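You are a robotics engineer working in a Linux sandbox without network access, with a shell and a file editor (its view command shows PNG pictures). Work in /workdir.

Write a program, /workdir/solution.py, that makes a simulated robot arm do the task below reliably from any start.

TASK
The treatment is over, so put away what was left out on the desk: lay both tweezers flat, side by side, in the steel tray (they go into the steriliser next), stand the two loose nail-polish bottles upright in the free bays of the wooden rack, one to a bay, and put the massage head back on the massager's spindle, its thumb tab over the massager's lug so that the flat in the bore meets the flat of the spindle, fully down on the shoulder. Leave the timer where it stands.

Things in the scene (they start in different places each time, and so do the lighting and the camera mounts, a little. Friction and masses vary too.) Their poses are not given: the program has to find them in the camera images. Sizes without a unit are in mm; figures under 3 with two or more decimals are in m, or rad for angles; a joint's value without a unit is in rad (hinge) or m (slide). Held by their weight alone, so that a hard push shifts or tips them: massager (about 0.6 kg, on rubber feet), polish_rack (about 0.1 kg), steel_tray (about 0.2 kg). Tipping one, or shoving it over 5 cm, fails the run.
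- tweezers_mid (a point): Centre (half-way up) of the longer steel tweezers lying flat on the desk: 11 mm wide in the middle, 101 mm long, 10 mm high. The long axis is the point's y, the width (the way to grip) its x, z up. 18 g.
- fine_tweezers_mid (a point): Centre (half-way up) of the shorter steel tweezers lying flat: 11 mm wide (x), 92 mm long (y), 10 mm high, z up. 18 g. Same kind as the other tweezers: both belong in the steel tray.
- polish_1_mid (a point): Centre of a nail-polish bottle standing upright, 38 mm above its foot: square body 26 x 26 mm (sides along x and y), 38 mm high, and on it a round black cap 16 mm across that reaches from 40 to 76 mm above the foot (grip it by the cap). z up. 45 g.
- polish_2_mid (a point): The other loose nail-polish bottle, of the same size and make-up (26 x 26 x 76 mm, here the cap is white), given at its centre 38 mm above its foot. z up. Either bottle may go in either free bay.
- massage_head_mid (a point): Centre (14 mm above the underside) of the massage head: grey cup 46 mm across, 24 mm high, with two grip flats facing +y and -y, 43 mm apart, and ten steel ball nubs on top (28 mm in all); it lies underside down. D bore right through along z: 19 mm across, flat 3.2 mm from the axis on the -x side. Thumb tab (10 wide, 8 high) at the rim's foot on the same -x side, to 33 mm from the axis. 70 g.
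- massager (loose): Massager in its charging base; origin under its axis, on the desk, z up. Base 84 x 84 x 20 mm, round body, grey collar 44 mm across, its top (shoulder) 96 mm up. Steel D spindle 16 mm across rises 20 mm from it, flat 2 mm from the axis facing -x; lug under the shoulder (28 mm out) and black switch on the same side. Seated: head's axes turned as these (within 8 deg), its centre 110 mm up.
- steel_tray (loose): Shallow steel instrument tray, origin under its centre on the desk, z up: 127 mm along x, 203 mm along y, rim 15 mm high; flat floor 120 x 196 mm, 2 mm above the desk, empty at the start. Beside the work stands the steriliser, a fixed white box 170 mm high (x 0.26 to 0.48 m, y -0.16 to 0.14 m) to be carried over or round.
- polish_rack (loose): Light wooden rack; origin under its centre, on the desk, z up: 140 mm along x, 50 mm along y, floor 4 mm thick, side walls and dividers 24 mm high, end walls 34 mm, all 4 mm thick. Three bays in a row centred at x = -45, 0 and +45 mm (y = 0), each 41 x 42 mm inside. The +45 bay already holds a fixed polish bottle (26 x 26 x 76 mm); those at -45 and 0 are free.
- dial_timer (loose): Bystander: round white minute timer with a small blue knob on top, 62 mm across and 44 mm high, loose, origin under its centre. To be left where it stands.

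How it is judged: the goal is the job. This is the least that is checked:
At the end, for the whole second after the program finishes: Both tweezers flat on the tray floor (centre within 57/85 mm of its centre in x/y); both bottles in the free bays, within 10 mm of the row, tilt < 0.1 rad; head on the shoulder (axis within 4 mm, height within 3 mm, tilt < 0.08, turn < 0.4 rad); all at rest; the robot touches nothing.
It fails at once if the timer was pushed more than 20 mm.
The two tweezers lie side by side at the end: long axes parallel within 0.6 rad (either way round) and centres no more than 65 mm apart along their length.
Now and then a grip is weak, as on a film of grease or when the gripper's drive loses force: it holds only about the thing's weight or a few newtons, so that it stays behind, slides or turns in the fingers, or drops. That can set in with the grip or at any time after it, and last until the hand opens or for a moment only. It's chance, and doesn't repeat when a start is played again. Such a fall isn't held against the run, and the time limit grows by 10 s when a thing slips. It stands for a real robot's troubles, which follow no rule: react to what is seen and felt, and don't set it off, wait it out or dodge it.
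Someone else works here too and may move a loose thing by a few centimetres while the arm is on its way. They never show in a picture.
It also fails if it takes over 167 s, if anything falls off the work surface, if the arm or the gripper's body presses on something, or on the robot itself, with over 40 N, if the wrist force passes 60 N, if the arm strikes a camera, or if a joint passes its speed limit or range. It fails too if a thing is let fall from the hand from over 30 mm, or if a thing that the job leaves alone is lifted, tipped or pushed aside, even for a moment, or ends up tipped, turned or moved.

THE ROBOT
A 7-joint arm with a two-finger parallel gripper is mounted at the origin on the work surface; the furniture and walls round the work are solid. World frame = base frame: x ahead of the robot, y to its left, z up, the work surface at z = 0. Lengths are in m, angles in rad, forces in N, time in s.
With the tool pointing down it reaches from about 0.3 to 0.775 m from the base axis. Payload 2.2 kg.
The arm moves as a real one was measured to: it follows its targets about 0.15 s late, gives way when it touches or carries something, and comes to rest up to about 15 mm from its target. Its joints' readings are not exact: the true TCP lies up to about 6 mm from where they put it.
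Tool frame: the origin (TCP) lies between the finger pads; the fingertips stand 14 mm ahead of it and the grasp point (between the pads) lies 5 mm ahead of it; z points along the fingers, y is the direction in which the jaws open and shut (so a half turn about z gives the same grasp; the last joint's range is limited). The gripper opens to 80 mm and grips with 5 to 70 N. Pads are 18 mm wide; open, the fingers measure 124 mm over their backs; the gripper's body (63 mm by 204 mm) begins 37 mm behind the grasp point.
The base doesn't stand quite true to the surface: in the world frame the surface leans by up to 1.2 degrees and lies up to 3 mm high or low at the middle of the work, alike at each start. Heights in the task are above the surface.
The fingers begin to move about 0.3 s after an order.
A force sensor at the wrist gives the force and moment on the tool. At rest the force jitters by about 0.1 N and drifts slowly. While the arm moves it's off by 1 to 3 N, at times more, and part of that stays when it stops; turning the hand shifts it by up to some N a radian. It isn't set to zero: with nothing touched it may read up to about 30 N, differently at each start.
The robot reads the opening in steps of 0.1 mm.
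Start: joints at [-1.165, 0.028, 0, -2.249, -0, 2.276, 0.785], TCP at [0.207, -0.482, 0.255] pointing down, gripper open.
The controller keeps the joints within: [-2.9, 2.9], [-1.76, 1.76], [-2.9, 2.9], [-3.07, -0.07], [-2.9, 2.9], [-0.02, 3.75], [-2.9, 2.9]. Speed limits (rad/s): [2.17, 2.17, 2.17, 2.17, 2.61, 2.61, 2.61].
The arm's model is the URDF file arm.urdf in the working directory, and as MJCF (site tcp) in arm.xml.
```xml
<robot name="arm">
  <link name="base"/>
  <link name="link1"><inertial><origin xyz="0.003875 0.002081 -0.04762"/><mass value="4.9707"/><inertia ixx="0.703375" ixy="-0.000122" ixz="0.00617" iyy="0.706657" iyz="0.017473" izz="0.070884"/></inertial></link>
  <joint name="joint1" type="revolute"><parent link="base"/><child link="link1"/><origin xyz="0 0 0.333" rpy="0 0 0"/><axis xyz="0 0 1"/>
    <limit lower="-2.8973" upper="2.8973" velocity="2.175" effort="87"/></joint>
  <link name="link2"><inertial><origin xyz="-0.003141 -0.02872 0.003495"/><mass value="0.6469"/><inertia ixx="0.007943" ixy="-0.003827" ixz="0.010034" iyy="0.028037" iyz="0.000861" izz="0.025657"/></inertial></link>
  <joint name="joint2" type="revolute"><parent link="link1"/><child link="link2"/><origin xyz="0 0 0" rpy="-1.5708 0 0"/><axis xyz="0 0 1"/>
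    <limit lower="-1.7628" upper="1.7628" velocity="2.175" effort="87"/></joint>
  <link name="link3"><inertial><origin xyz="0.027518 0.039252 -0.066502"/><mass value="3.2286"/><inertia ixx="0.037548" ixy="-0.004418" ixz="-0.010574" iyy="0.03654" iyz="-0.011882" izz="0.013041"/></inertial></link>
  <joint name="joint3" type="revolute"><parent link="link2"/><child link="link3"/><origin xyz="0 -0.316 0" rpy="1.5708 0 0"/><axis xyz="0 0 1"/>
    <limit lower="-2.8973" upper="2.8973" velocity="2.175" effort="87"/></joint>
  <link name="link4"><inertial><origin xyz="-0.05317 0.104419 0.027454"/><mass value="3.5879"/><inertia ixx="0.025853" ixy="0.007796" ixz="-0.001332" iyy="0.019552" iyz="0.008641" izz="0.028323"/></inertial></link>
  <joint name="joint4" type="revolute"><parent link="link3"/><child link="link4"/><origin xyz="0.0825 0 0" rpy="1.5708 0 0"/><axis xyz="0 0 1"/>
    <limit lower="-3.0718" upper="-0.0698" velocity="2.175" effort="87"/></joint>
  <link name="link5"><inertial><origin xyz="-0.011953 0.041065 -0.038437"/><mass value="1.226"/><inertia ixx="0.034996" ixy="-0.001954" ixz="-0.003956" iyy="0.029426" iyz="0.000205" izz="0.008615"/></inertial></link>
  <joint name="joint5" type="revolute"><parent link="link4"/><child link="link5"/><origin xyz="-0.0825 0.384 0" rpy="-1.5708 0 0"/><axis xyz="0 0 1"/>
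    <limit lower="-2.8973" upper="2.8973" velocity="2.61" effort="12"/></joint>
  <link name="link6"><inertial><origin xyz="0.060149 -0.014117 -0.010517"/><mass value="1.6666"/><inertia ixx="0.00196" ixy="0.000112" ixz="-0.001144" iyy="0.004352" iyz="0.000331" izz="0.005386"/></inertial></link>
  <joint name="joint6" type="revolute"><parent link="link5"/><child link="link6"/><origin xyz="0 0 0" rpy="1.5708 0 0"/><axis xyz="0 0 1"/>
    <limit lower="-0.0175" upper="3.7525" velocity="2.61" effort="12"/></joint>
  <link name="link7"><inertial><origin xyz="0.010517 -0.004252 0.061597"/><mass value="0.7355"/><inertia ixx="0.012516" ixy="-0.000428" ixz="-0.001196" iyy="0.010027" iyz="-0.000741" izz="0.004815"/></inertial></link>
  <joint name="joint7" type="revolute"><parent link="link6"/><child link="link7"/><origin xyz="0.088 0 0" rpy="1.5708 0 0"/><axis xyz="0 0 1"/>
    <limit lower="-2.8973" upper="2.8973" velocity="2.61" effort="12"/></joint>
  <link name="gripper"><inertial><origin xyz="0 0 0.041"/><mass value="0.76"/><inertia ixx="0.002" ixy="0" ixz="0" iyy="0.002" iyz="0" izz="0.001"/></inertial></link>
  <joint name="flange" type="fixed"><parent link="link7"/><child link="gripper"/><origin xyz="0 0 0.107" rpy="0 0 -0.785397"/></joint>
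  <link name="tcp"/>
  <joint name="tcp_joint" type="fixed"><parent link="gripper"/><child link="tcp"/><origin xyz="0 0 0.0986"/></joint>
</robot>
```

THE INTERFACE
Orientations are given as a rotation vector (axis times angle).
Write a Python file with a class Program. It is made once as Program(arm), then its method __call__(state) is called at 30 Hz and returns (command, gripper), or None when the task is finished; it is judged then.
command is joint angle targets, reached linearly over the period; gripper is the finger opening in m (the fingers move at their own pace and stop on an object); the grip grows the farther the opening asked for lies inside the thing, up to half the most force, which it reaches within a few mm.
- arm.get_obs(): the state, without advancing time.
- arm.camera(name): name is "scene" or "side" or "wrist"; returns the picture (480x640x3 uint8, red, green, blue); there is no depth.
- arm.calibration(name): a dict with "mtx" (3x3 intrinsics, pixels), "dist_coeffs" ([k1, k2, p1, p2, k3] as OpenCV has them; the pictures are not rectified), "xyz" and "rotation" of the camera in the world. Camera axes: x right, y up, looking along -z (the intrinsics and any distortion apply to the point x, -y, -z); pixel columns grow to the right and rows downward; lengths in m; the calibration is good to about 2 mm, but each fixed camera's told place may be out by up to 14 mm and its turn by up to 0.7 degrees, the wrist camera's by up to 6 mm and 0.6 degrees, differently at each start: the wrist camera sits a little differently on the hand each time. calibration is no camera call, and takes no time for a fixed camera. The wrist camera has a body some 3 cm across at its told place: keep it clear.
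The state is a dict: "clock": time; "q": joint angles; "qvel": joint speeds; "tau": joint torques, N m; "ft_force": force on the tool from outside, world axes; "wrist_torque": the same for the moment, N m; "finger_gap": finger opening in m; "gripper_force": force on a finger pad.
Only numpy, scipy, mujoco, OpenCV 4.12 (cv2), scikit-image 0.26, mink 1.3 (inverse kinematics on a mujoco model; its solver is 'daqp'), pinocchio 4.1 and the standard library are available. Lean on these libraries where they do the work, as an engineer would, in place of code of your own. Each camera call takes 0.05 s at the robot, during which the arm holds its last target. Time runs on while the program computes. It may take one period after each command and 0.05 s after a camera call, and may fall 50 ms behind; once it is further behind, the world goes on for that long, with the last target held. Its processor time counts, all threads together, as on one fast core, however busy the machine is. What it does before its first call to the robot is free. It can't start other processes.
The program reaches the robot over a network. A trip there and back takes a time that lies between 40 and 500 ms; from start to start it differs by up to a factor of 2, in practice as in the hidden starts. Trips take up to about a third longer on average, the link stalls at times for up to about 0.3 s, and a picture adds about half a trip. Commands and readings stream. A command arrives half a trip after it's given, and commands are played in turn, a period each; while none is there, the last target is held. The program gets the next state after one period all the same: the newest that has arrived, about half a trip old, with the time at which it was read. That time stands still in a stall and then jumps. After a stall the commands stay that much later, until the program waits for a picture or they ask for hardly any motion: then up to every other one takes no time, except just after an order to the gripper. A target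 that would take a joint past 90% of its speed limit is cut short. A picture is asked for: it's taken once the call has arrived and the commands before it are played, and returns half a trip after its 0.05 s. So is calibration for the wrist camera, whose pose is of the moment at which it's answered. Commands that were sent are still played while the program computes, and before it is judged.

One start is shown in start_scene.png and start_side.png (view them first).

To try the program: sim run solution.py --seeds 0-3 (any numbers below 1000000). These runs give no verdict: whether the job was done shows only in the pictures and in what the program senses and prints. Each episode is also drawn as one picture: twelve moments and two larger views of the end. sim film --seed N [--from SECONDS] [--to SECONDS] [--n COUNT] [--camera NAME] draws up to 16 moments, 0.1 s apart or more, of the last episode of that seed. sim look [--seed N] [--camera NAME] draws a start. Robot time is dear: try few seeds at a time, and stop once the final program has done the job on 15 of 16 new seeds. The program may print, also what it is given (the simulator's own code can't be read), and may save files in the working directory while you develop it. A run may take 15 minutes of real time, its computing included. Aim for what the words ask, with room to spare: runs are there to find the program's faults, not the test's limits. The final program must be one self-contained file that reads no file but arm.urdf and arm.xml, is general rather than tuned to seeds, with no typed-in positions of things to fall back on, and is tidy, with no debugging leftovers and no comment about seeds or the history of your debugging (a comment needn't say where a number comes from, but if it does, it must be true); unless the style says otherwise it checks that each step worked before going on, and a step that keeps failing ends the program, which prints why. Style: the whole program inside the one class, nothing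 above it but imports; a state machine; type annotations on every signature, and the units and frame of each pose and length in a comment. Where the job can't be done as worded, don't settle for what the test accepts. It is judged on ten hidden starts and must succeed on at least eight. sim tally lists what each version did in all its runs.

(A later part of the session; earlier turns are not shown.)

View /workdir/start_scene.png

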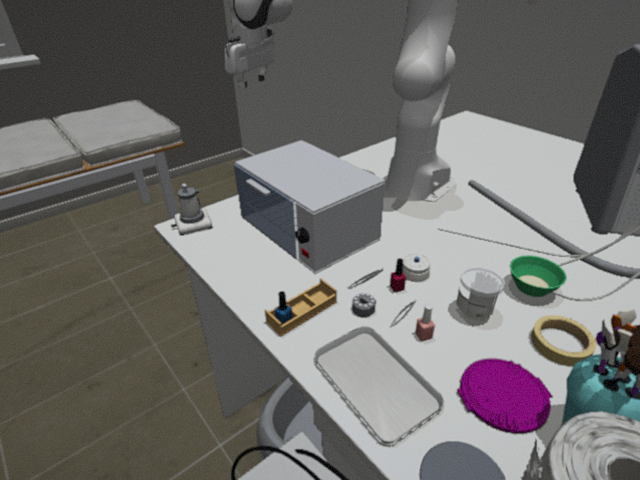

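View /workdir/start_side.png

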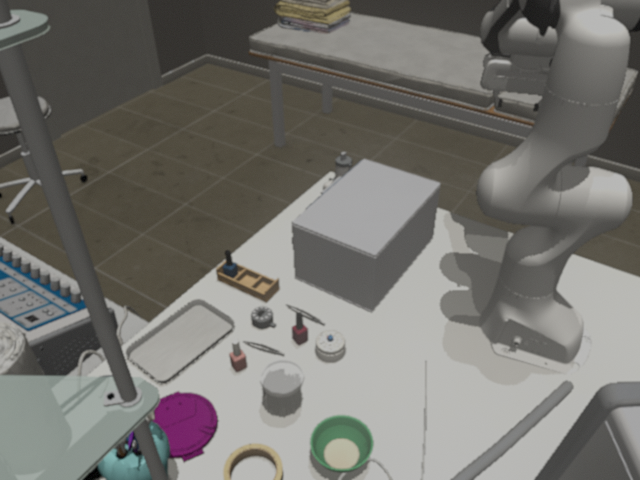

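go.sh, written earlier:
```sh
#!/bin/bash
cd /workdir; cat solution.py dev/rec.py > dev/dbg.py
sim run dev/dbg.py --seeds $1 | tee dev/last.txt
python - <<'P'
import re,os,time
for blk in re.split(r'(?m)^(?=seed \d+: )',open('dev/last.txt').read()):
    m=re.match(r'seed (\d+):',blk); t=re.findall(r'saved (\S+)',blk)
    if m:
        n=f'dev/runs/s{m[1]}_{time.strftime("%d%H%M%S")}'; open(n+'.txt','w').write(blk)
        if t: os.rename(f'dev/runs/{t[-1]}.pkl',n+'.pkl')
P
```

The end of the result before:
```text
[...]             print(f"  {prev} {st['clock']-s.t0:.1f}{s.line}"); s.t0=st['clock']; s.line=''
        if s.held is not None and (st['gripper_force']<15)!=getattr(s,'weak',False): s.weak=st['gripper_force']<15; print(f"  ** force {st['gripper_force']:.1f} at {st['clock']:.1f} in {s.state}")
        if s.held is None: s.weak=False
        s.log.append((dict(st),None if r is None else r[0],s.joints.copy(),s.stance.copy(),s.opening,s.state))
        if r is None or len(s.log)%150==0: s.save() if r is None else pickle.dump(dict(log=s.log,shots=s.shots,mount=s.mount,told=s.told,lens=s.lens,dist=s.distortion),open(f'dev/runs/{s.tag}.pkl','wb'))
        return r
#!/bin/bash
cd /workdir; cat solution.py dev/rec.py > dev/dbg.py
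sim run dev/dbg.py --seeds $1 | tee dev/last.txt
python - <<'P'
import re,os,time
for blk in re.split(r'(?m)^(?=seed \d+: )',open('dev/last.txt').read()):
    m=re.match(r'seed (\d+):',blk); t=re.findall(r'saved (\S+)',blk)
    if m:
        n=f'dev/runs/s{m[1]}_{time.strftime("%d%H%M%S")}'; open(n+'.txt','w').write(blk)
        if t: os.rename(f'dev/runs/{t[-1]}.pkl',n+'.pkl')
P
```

```bash
cd /workdir && sed -n 936,1043p solution.py
```

```bash
cd /workdir && dev/go.sh 5-8
```

```text
        obstacles, home, options = self.obstacles(thing), self.home_of(thing), []
        for quarter in range(0, 4, 1 if thing.kind == "bottle" else 2):
            for shift, height, turn, opening in product(shifts, heights, turns, openings):
                in_thing = self.pose_of((shift, 0, height), quarter * np.pi / 2 + turn)
                stance = self.stance_of(thing.pose @ in_thing)
                room = self.clearance(stance, opening, obstacles)
                if thing.kind == "head":  # the flat fixes how the hand must stand at the massager too
                    seated = self.stance_of(home.pose @ self.pose_of((0, 0, self.SHOULDER)) @ in_thing)
                    room = min(room, self.clearance(seated, 0.055, self.obstacles(thing, home)) + 0.015)
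                compromise = 0.5 * abs(shift) + 0.015 * abs(turn) + 0.3 * (height - heights[0] + openings[0] - opening)
                merit = min(room, 0.008) - 0.001 * abs(stance[3] - self.stance[3]) - compromise - 0.01 * (room < 0.003)
                options.append(SimpleNamespace(stance=stance, opening=opening, room=room, merit=merit))
                if room > 0.008:
                    break
        return max(options, key=attrgetter("merit"))

    def off_steriliser(self, thing: Thing) -> Array:
        """The way (m; x, y in the desk frame) from the nearest point of the steriliser to a thing's centre."""
        x0, x1, y0, y1, _ = self.KEEP_OUT[0]
        return thing.pose[:2, 3] - np.clip(thing.pose[:2, 3], (x0, y0), (x1, y1))

    def plan_nudge(self) -> SimpleNamespace:
        """How to push the tweezers away from the steriliser with the fingertips, the hand's long side to its wall."""
        pose, away = self.job.pose, self.off_steriliser(self.job)
        push = max(0.122 - np.linalg.norm(away), 0.02)  # m; leaves room for half the hand's length
        frame = self.pose_of((*pose[:2, 3], 0.0), np.arctan2(away[1], away[0]))  # x the way to push
        everything, others, options = self.obstacles(), self.obstacles(self.job), []
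        for aside, drift in product((0.0, -0.01, 0.01), (0.0, -0.012, 0.012)):
            end = self.stance_of(frame @ self.pose_of((push - 0.015, aside + drift, self.TIP + 0.005)))
            load = self.pose_of((0.015, -aside, -end[2]), np.pi / 2)  # the tweezers in the hand frame
            room = self.clearance(end, 0.016, others, load)
            options.append(SimpleNamespace(end=end, aside=aside, room=room, merit=room - 0.15 * (abs(aside) + abs(drift))))
        plan, options = max(options, key=attrgetter("merit")), []
        for behind, lean in product((0.022, 0.026, 0.030, 0.034), (0.0, 0.08, 0.16)):
            start = self.stance_of(frame @ self.pose_of((-behind, plan.aside, self.TIP + 0.005), (0, lean, 0)))
            options.append((self.clearance(start, 0.016, everything) - 0.005 * lean, start))
        room, plan.start = max(options, key=itemgetter(0))
        plan.room = min(plan.room, room)
        return plan

    def plan_goal(self) -> Array:
        """Sets the pose that the job's thing is to have, and gives the stance that puts it there."""
        kind, home = self.job.kind, self.home_of(self.job)
        mates = [np.linalg.solve(home.pose, t.pose)[:2, 3] for t in self.things if t.kind == kind and t.done]
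        if kind == "head":
            spots = [self.pose_of((0, 0, self.SHOULDER))]
        elif kind == "bottle":
            bay = next(x for x in self.BAYS if all(abs(x - mate[0]) > 0.02 for mate in mates))
            spots = [self.pose_of((bay, 0, self.RACK_FLOOR), quarter * np.pi / 2) for quarter in range(4)]
        else:
            x, y = (mates[0] - (np.copysign(self.TWEEZER_PITCH, mates[0][0]), 0)) if mates else (self.TWEEZER_PITCH / 2, 0)
            spots = [self.pose_of((x, np.clip(y, -0.03, 0.03), self.TRAY_FLOOR), yaw) for yaw in (np.pi / 2, -np.pi / 2)]
        obstacles, options = self.obstacles(self.job), []
        for spot in spots:
            stance = self.stance_of(home.pose @ spot @ np.linalg.inv(self.held))
            room = self.clearance(stance, self.WIDTH[kind] + 0.012, obstacles)
            options.append((room - 0.001 * abs(stance[3] - self.stance[3]), stance, home.pose @ spot))
        _, stance, self.goal = max(options, key=itemgetter(0))
        return stance

    def lookout(self, yaw: float) -> Array:
        """A stance at this yaw (rad) from which the camera sees the job's home past the gripped thing."""
        home = self.home_of(self.job)
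        back, height = {"rack": (0.03, 0.165), "massager": (0.035, 0.16), "tray": (0.04, 0.15)}[home.kind]  # m
        return self.vantage(np.array([*(home.pose[:2, 3] - back * np.array([np.cos(yaw), np.sin(yaw)])), height, yaw, 0.0]))

    # ================================ states ================================

    def survey(self) -> Steps:
        """Looks over the desk on both sides of the steriliser and lists what is there."""
        shots, self.opening = [], 0.08
        for stance in self.SURVEY:
            yield from self.travel(np.array(stance))
            shots.append(((yield from self.picture()), self.hand_pose(), self.obs["finger_gap"]))
        self.calibrate_mount(np.mean([image for image, _, _ in shots[1:]], axis=0), self.obs["finger_gap"])
        views = [self.make_view(*shot) for shot in shots]
        self.things, self.job = [thing for thing in self.things if thing.done], None
        for kind, count in self.COUNT.items():
            found = [thing for thing in self.things if thing.kind == kind]
            for view in views[::-1] if kind not in self.HOME.values() else (views[1], views[0]):
                if len(found) == count:
                    break
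                for sighting in self.detect(view, kind, self.unproject(view, (320, 220), 0.0), 0.22):
                    if len(found) < count and all(self.apart(sighting.pose, t.pose) > 0.025 for t in found):
                        found.append(SimpleNamespace(name=f"{kind} {len(found) + 1}" if count > 1 else kind,
                                                     kind=kind, pose=sighting.pose, done=False))
                        self.things.append(found[-1])
            if len(found) < count:
                raise RuntimeError(f"saw {len(found)} {kind} of {count}")
        return "choose"

    def choose(self) -> Steps:
        """Takes the next thing in working order that the hand can get at."""
        waiting = [thing for kind in self.HOME for thing in self.things if thing.kind == kind and not thing.done]
        if not waiting:
            yield from self.settle()
            print(f"{self.obs['clock']:.1f} s: everything is put away.")
            return "done"
        for least in (0.003, 0.0005):  # m of room
            for self.job in waiting:
                self.grip = self.plan_grasp(self.job)
                if self.grip.room > least:
                    return "approach"
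            for self.job in waiting:
                if self.job.kind == "tweezers" and np.linalg.norm(self.off_steriliser(self.job)) < 0.112:
                    return "nudge"
        raise RuntimeError("there is no room to grip it")
```

```text
seed 5: ran (101.22 s, 4.62 s of it while the program computed)
  peaks (forces smoothed over 0.04 s; joint_speed as a share of its limit): {'wrist_N': 7.46, 'joint_speed': 0.63}
  printed:
    saved 2275280_2589
      survey 6.7 [tray 561,420,-0.05:0.78] [rack ] [rack 520,-228,-0.05:0.90] [mass 541,206,-0.36:0.70] [time 281,272,0.00:1.00] [bott 352,277,0.07:0.86 394,395,0.36:0.75] [head ] [head 451,269,0.06:0.53] [twee 400,216,0.00:0.97 389,334,3.05:0.97]
      approach 2.1 [bott 352,277,0.01:0.84] room 10 yaw 0.01
      grasp 2.8 gap 14.8 F 35
      lift 1.0 [held 0.7,-0.1,-60.0 y-0.00 p-0.009:0.83]
      carry 4.8 [held 0.8,-0.2,-60.0 y-0.00 p-0.013:0.82] [rack 519,-228,-0.05:0.97]
      place 3.6 [touch +0.5]
      release 1.5
    23.6 s: bottle 1 is in its place.
      verify 0.9 [fit -0.1,-0.0,0.4 y0.00:0.89]
      approach 5.9 [bott 394,396,0.32:0.74] [bott 394,395,0.34:0.77] room 12 yaw 0.34
      grasp 2.9 gap 14.8 F 35
      lift 1.0 [held 0.4,-0.0,-60.2 y-0.01 p-0.005:0.80]
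      carry 4.5 [held 0.6,-0.0,-60.2 y-0.01 p-0.010:0.73] [rack 519,-229,-0.05:0.94]
      place 3.5 [touch +0.5]
      release 1.4
    44.0 s: bottle 2 is in its place.
      verify 1.0 [fit -0.1,-0.7,-0.9 y-0.01:0.95]
      approach 3.6 [head 452,269,0.17:0.68] room 4 yaw 0.17
      grasp 2.7 gap 43.0 F 35
      lift 1.0 [held -5.3,-0.1,-19.2 y0.01 p0.006:0.65]
      carry 2.2 [held -5.3,-0.1,-19.3 y0.01 p0.008:0.64] [mass 542,206,-0.36:0.79]
      place 6.5 [touch +0.5] [held -5.2,-0.1,-19.3 y0.01 p0.007:0.51]
      release 2.0
    63.0 s: head is in its place.
      verify 0.9 [fit -0.1,0.6,-0.1 y-0.00:0.69]
      approach 2.1 [twee 388,335,0.00:0.87] room 12 yaw 0.00
      grasp 3.6 [touch -0.5] gap 10.3 F 35
      lift 1.0
      carry 2.2 [tray 561,422,-0.05:0.88]
      place 3.4 [touch +0.7]
      release 1.3
    77.4 s: tweezers 2 is in its place.
      verify 1.0 [twee 578,422,1.48:0.75] [fit 12.3,19.0,-2.0 y1.57:0.83]
      nudge 6.5 [twee 400,215,0.00:0.93]
      approach 2.5 [twee 404,259,0.00:0.89] room 10 yaw 3.14
      grasp 3.6 [touch -0.5] gap 10.3 F 35
      lift 1.0
      carry 2.0 [tray 557,422,-0.05:0.89]
      place 3.6 [touch +0.5]
      release 1.3
    99.5 s: tweezers 1 is in its place.
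      verify 1.6 [twee 533,431,1.57:0.76 572,420,1.48:0.75] [fit -11.4,21.1,-2.0 y-1.57:0.82]
    99.8 s: everything is put away.
      choose 0.6
    saved 2275280_2589
seed 6: ran (99.43 s, 4.49 s of it while the program computed)
  peaks (forces smoothed over 0.04 s; joint_speed as a share of its limit): {'wrist_N': 8.32, 'joint_speed': 0.64}
  printed:
    saved 2275278_2590
      survey 6.7 [tray 554,401,-0.02:0.73] [rack ] [rack 550,-241,0.08:0.94] [mass 559,210,-0.13:0.79] [time 283,275,0.00:1.00] [bott 349,268,-0.03:0.81 401,394,-0.36:0.72] [head 446,268,0.20:0.61] [twee 400,215,2.97:1.00 382,336,0.09:0.94]
      approach 2.5 [bott 349,268,-0.06:0.77] room 12 yaw -0.06
      grasp 2.8 gap 14.8 F 35
      lift 1.0 [held 0.7,0.1,-60.0 y-0.00 p-0.007:0.98]
      carry 5.2 [held 0.7,0.1,-60.0 y0.00 p-0.009:0.97] [rack 551,-241,0.08:0.97]
      place 3.6 [touch +0.5]
      release 1.4
    24.5 s: bottle 1 is in its place.
      verify 0.9 [fit -0.1,-0.1,1.0 y0.01:0.82]
      approach 3.9 [bott 401,395,-0.31:0.73] room 12 yaw -0.31
      grasp 2.9 gap 14.7 F 35
      lift 1.0 [held 0.7,0.3,-60.1 y0.01 p-0.004:0.95]
      ** force 11.0 at 33.3 in carry
      ** force 35.0 at 33.4 in carry
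      carry 4.4 [held 0.7,0.1,-65.4 y0.03 p-0.019:0.95] [rack 551,-241,0.08:0.97]
      place 3.7 [touch +0.0]
      release 1.4
    42.6 s: bottle 2 is in its place.
      verify 0.9 [fit -0.4,-0.9,-0.8 y0.01:0.91]
      approach 3.7 [head 446,267,0.25:0.71] room 7 yaw 0.25
      grasp 2.9 gap 43.1 F 35
      lift 1.0 [held -0.0,-0.0,-19.2 y0.02 p0.009:0.76]
      carry 2.0 [held -0.1,-0.1,-19.3 y0.02 p0.011:0.75] [mass 560,210,-0.13:0.86]
      place 6.5 [touch +0.7] [held -0.0,-0.1,-19.3 y0.02 p0.009:0.63]
      release 2.0
    61.6 s: head is in its place.
      verify 0.9 [fit 0.1,0.5,0.6 y-0.02:0.67]
      approach 2.1 [twee 382,336,0.09:0.91] room 12 yaw 0.09
      grasp 3.6 [touch -0.5] gap 10.3 F 35
      lift 0.9
      carry 2.2 [tray 555,401,-0.03:0.79]
      place 3.6 [touch +0.6]
      release 1.2
    76.2 s: tweezers 2 is in its place.
      verify 1.0 [twee 572,400,1.57:0.82] [fit 14.0,19.1,-2.0 y-1.57:0.75]
      nudge 6.3 [twee 400,214,2.97:1.00]
      approach 2.7 [twee 402,259,0.00:0.94] room 10 yaw 3.14
      grasp 3.5 [touch -0.5] gap 10.3 F 35
      lift 1.0
      carry 2.1 [tray 552,402,-0.03:0.78]
      place 3.6 [touch +0.5]
      release 1.3
    97.7 s: tweezers 1 is in its place.
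      verify 1.0 [twee 528,401,1.57:0.80 567,398,1.57:0.68] [fit -14.2,21.0,-2.0 y1.57:0.77]
    98.0 s: everything is put away.
      choose 0.6
    saved 2275278_2590
seed 7: ran (105.85 s, 4.83 s of it while the program computed)
  peaks (forces smoothed over 0.04 s; joint_speed as a share of its limit): {'wrist_N': 8.52, 'joint_speed': 0.65}
  printed:
    saved 2275280_2593
      survey 6.8 [tray 555,422,3.09:0.78] [rack 545,213,-0.03:0.97] [mass ] [mass 556,-236,0.26:0.71] [time 280,255,0.00:1.00] [bott 349,272,-0.39:0.81 402,393,0.21:0.73] [head 445,272,-0.44:0.69] [twee 388,212,0.26:0.95 398,332,3.05:0.83]
      approach 2.5 [bott 350,273,-0.38:0.85] <tweezers 2 moved 6> room 12 yaw -0.38
      grasp 3.2 gap 14.7 F 35
      lift 1.0 [held 1.8,0.0,-59.0 y0.00 p-0.015:0.92]
      carry 3.0 [held 1.7,0.4,-59.0 y0.00 p-0.014:0.92] [rack 547,212,-0.03:0.94]
      place 3.6 [touch +1.2]
      release 1.4
    22.7 s: bottle 1 is in its place.
      verify 0.9 [fit -1.0,-0.3,1.0 y-0.00:0.63]
      approach 1.9 [bott 403,393,0.11:0.81] room 10 yaw 1.69
      grasp 2.8 gap 14.9 F 35
      lift 1.0 [held 0.6,0.1,-60.4 y-1.57 p-0.005:0.93]
      carry 2.4 [held 0.8,-0.1,-60.4 y-1.57 p-0.007:0.85] [rack 547,213,-0.03:0.96]
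      place 3.6 [touch +0.4]
      release 1.4
    36.7 s: bottle 2 is in its place.
      verify 0.9 [fit -0.3,-0.4,-0.5 y0.00:0.92]
      approach 4.1 [head 446,272,-0.45:0.75] room 4 yaw -0.45
      grasp 2.9 gap 42.8 F 35
      lift 1.0 [held 5.4,-0.1,-25.9 y-0.00 p0.007:0.60]
      carry 4.4 [held 5.3,0.1,-26.0 y0.00 p0.009:0.60] [mass 556,-237,0.27:0.76]
      place 5.9 [touch +0.8] [held 5.3,0.1,-26.0 y-0.00 p0.009:0.50]
      release 2.1
    58.0 s: head is in its place.
      verify 0.8 [fit -0.3,0.1,0.5 y-0.00:0.71]
      approach 4.0 [twee 398,334,3.05:0.91 400,400,1.57:0.78] room 12 yaw -0.09
      grasp 3.8 [touch -0.5] gap 10.3 F 35
      lift 1.0
      carry 2.1 [tray 557,422,3.09:0.76]
      place 3.7 [touch +0.5]
      release 1.3
    74.8 s: tweezers 2 is in its place.
      verify 1.0 [twee 536,423,1.48:0.79] [fit 66.4,-12.1,-2.0 y-2.70:0.21]
      nudge 6.7 [twee 390,212,0.17:0.90]
      approach 2.5 [twee 388,259,0.00:0.89] room 9 yaw 3.14
      grasp 3.7 [touch -0.5] gap 10.3 F 35
    87.5 s, lift tweezers 1: the grip has gone weak
      lift 0.2
      ** force 4.7 at 87.5 in put_back
      put_back 0.8
      back_off 1.4
      search 0.3 [twee 390,258,0.00:0.82]
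      approach 1.2 [twee 390,258,0.00:0.87] room 9 yaw 3.14
      grasp 3.6 [touch -0.5] gap 10.3 F 35
      lift 0.9
      carry 2.2 [tray 554,423,3.08:0.76]
      place 3.6 [touch +0.7]
      release 1.3
    104.0 s: tweezers 1 is in its place.
      verify 0.9 [twee 569,426,1.48:0.82 536,426,1.48:0.67] [fit 67.7,-40.2,-2.0 y-2.59:0.19]
    104.4 s: everything is put away.
      choose 0.7
    saved 2275280_2593
seed 8: ran (97.37 s, 3.55 s of it while the program computed)
  peaks (forces smoothed over 0.04 s; joint_speed as a share of its limit): {'wrist_N': 7.78, 'joint_speed': 0.64}; upsets: ['tweezers was moved 16 mm at 8.4 s']
  printed:
    saved 2275281_2591
      survey 6.8 [tray 550,426,0.08:0.72] [rack ] [rack 523,-237,-0.04:0.90] [mass 557,206,-0.10:0.72] [time 281,256,0.00:1.00] [bott 440,271,-0.30:0.82 402,394,0.26:0.74] [head 350,270,-0.46:0.65] [twee 380,215,3.05:1.00 389,332,0.17:0.96]
      approach 2.1 [bott 441,271,-0.29:0.73] <tweezers 1 moved 18> room 12 yaw -0.29
      grasp 2.7 gap 14.8 F 35
      lift 0.9 [held 0.8,0.0,-60.1 y-0.00 p0.000:0.82]
      carry 4.9 [held 0.7,-0.1,-60.1 y0.01 p0.000:0.83] [rack 522,-236,-0.04:0.97]
      place 3.6 [touch +0.2]
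      release 1.4
    23.7 s: bottle 1 is in its place.
      verify 0.9 [fit 0.1,-0.1,0.5 y-0.01:0.84]
      approach 3.8 [bott 401,394,0.09:0.76] room 12 yaw 0.09
      grasp 2.8 gap 14.8 F 35
      lift 1.0 [held 0.5,0.3,-60.2 y-0.00 p-0.007:0.94]
      carry 4.4 [held 0.7,0.4,-60.1 y-0.00 p-0.013:0.94] [rack 522,-237,-0.04:0.86]
      place 3.5 [touch +0.5]
      release 1.4
    41.8 s: bottle 2 is in its place.
      verify 1.2 [fit -0.4,-1.1,-0.9 y0.02:0.94]
      approach 3.6 [head 350,270,-0.48:0.80] room 2 yaw -0.48
      grasp 2.6 gap 42.9 F 35
      lift 1.0 [held -0.6,-0.1,-25.9 y-0.00 p0.012:0.76]
      carry 2.4 [held -0.7,-0.1,-26.0 y0.00 p0.015:0.77] [mass 557,206,-0.09:0.70]
      place 5.5 [touch +1.1] [held -0.8,-0.1,-26.0 y-0.00 p0.018:0.66]
      release 1.9
    59.7 s: head is in its place.
      verify 0.9 [fit -0.0,-0.2,0.6 y-0.00:0.78]
      approach 2.0 [twee 388,333,0.17:0.93] room 12 yaw 0.17
      grasp 3.7 [touch -0.5] gap 10.3 F 35
      lift 1.0
      carry 2.3 [tray 551,427,0.07:0.79]
      place 3.6 [touch +0.7]
      release 1.3
    74.5 s: tweezers 2 is in its place.
      verify 1.0 [twee 568,429,1.66:0.91] [fit -30.2,19.0,-2.0 y-1.57:0.44]
      nudge 5.9 [twee 388,228,0.00:0.73]
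      approach 2.6 [twee 390,259,0.00:0.92] room 9 yaw 0.00
      grasp 3.5 [touch -0.6] gap 10.3 F 35
      lift 1.0
      carry 2.2 [tray 548,427,0.07:0.79]
      place 3.8 [touch +0.6]
      release 1.3
    95.6 s: tweezers 1 is in its place.
      verify 1.0 [twee 525,426,1.66:0.88 563,433,1.66:0.65] [fit -34.1,-20.8,-2.0 y-1.57:0.44]
    95.9 s: everything is put away.
      choose 0.6
    saved 2275281_2591
seed 5 drawn, picture: /workdir/pics/film_13_5.png
seed 6 drawn, picture: /workdir/pics/film_13_6.png
seed 7 drawn, picture: /workdir/pics/film_13_7.png
seed 8 drawn, picture: /workdir/pics/film_13_8.png
4 run
```

View /workdir/pics/film_13_7.png

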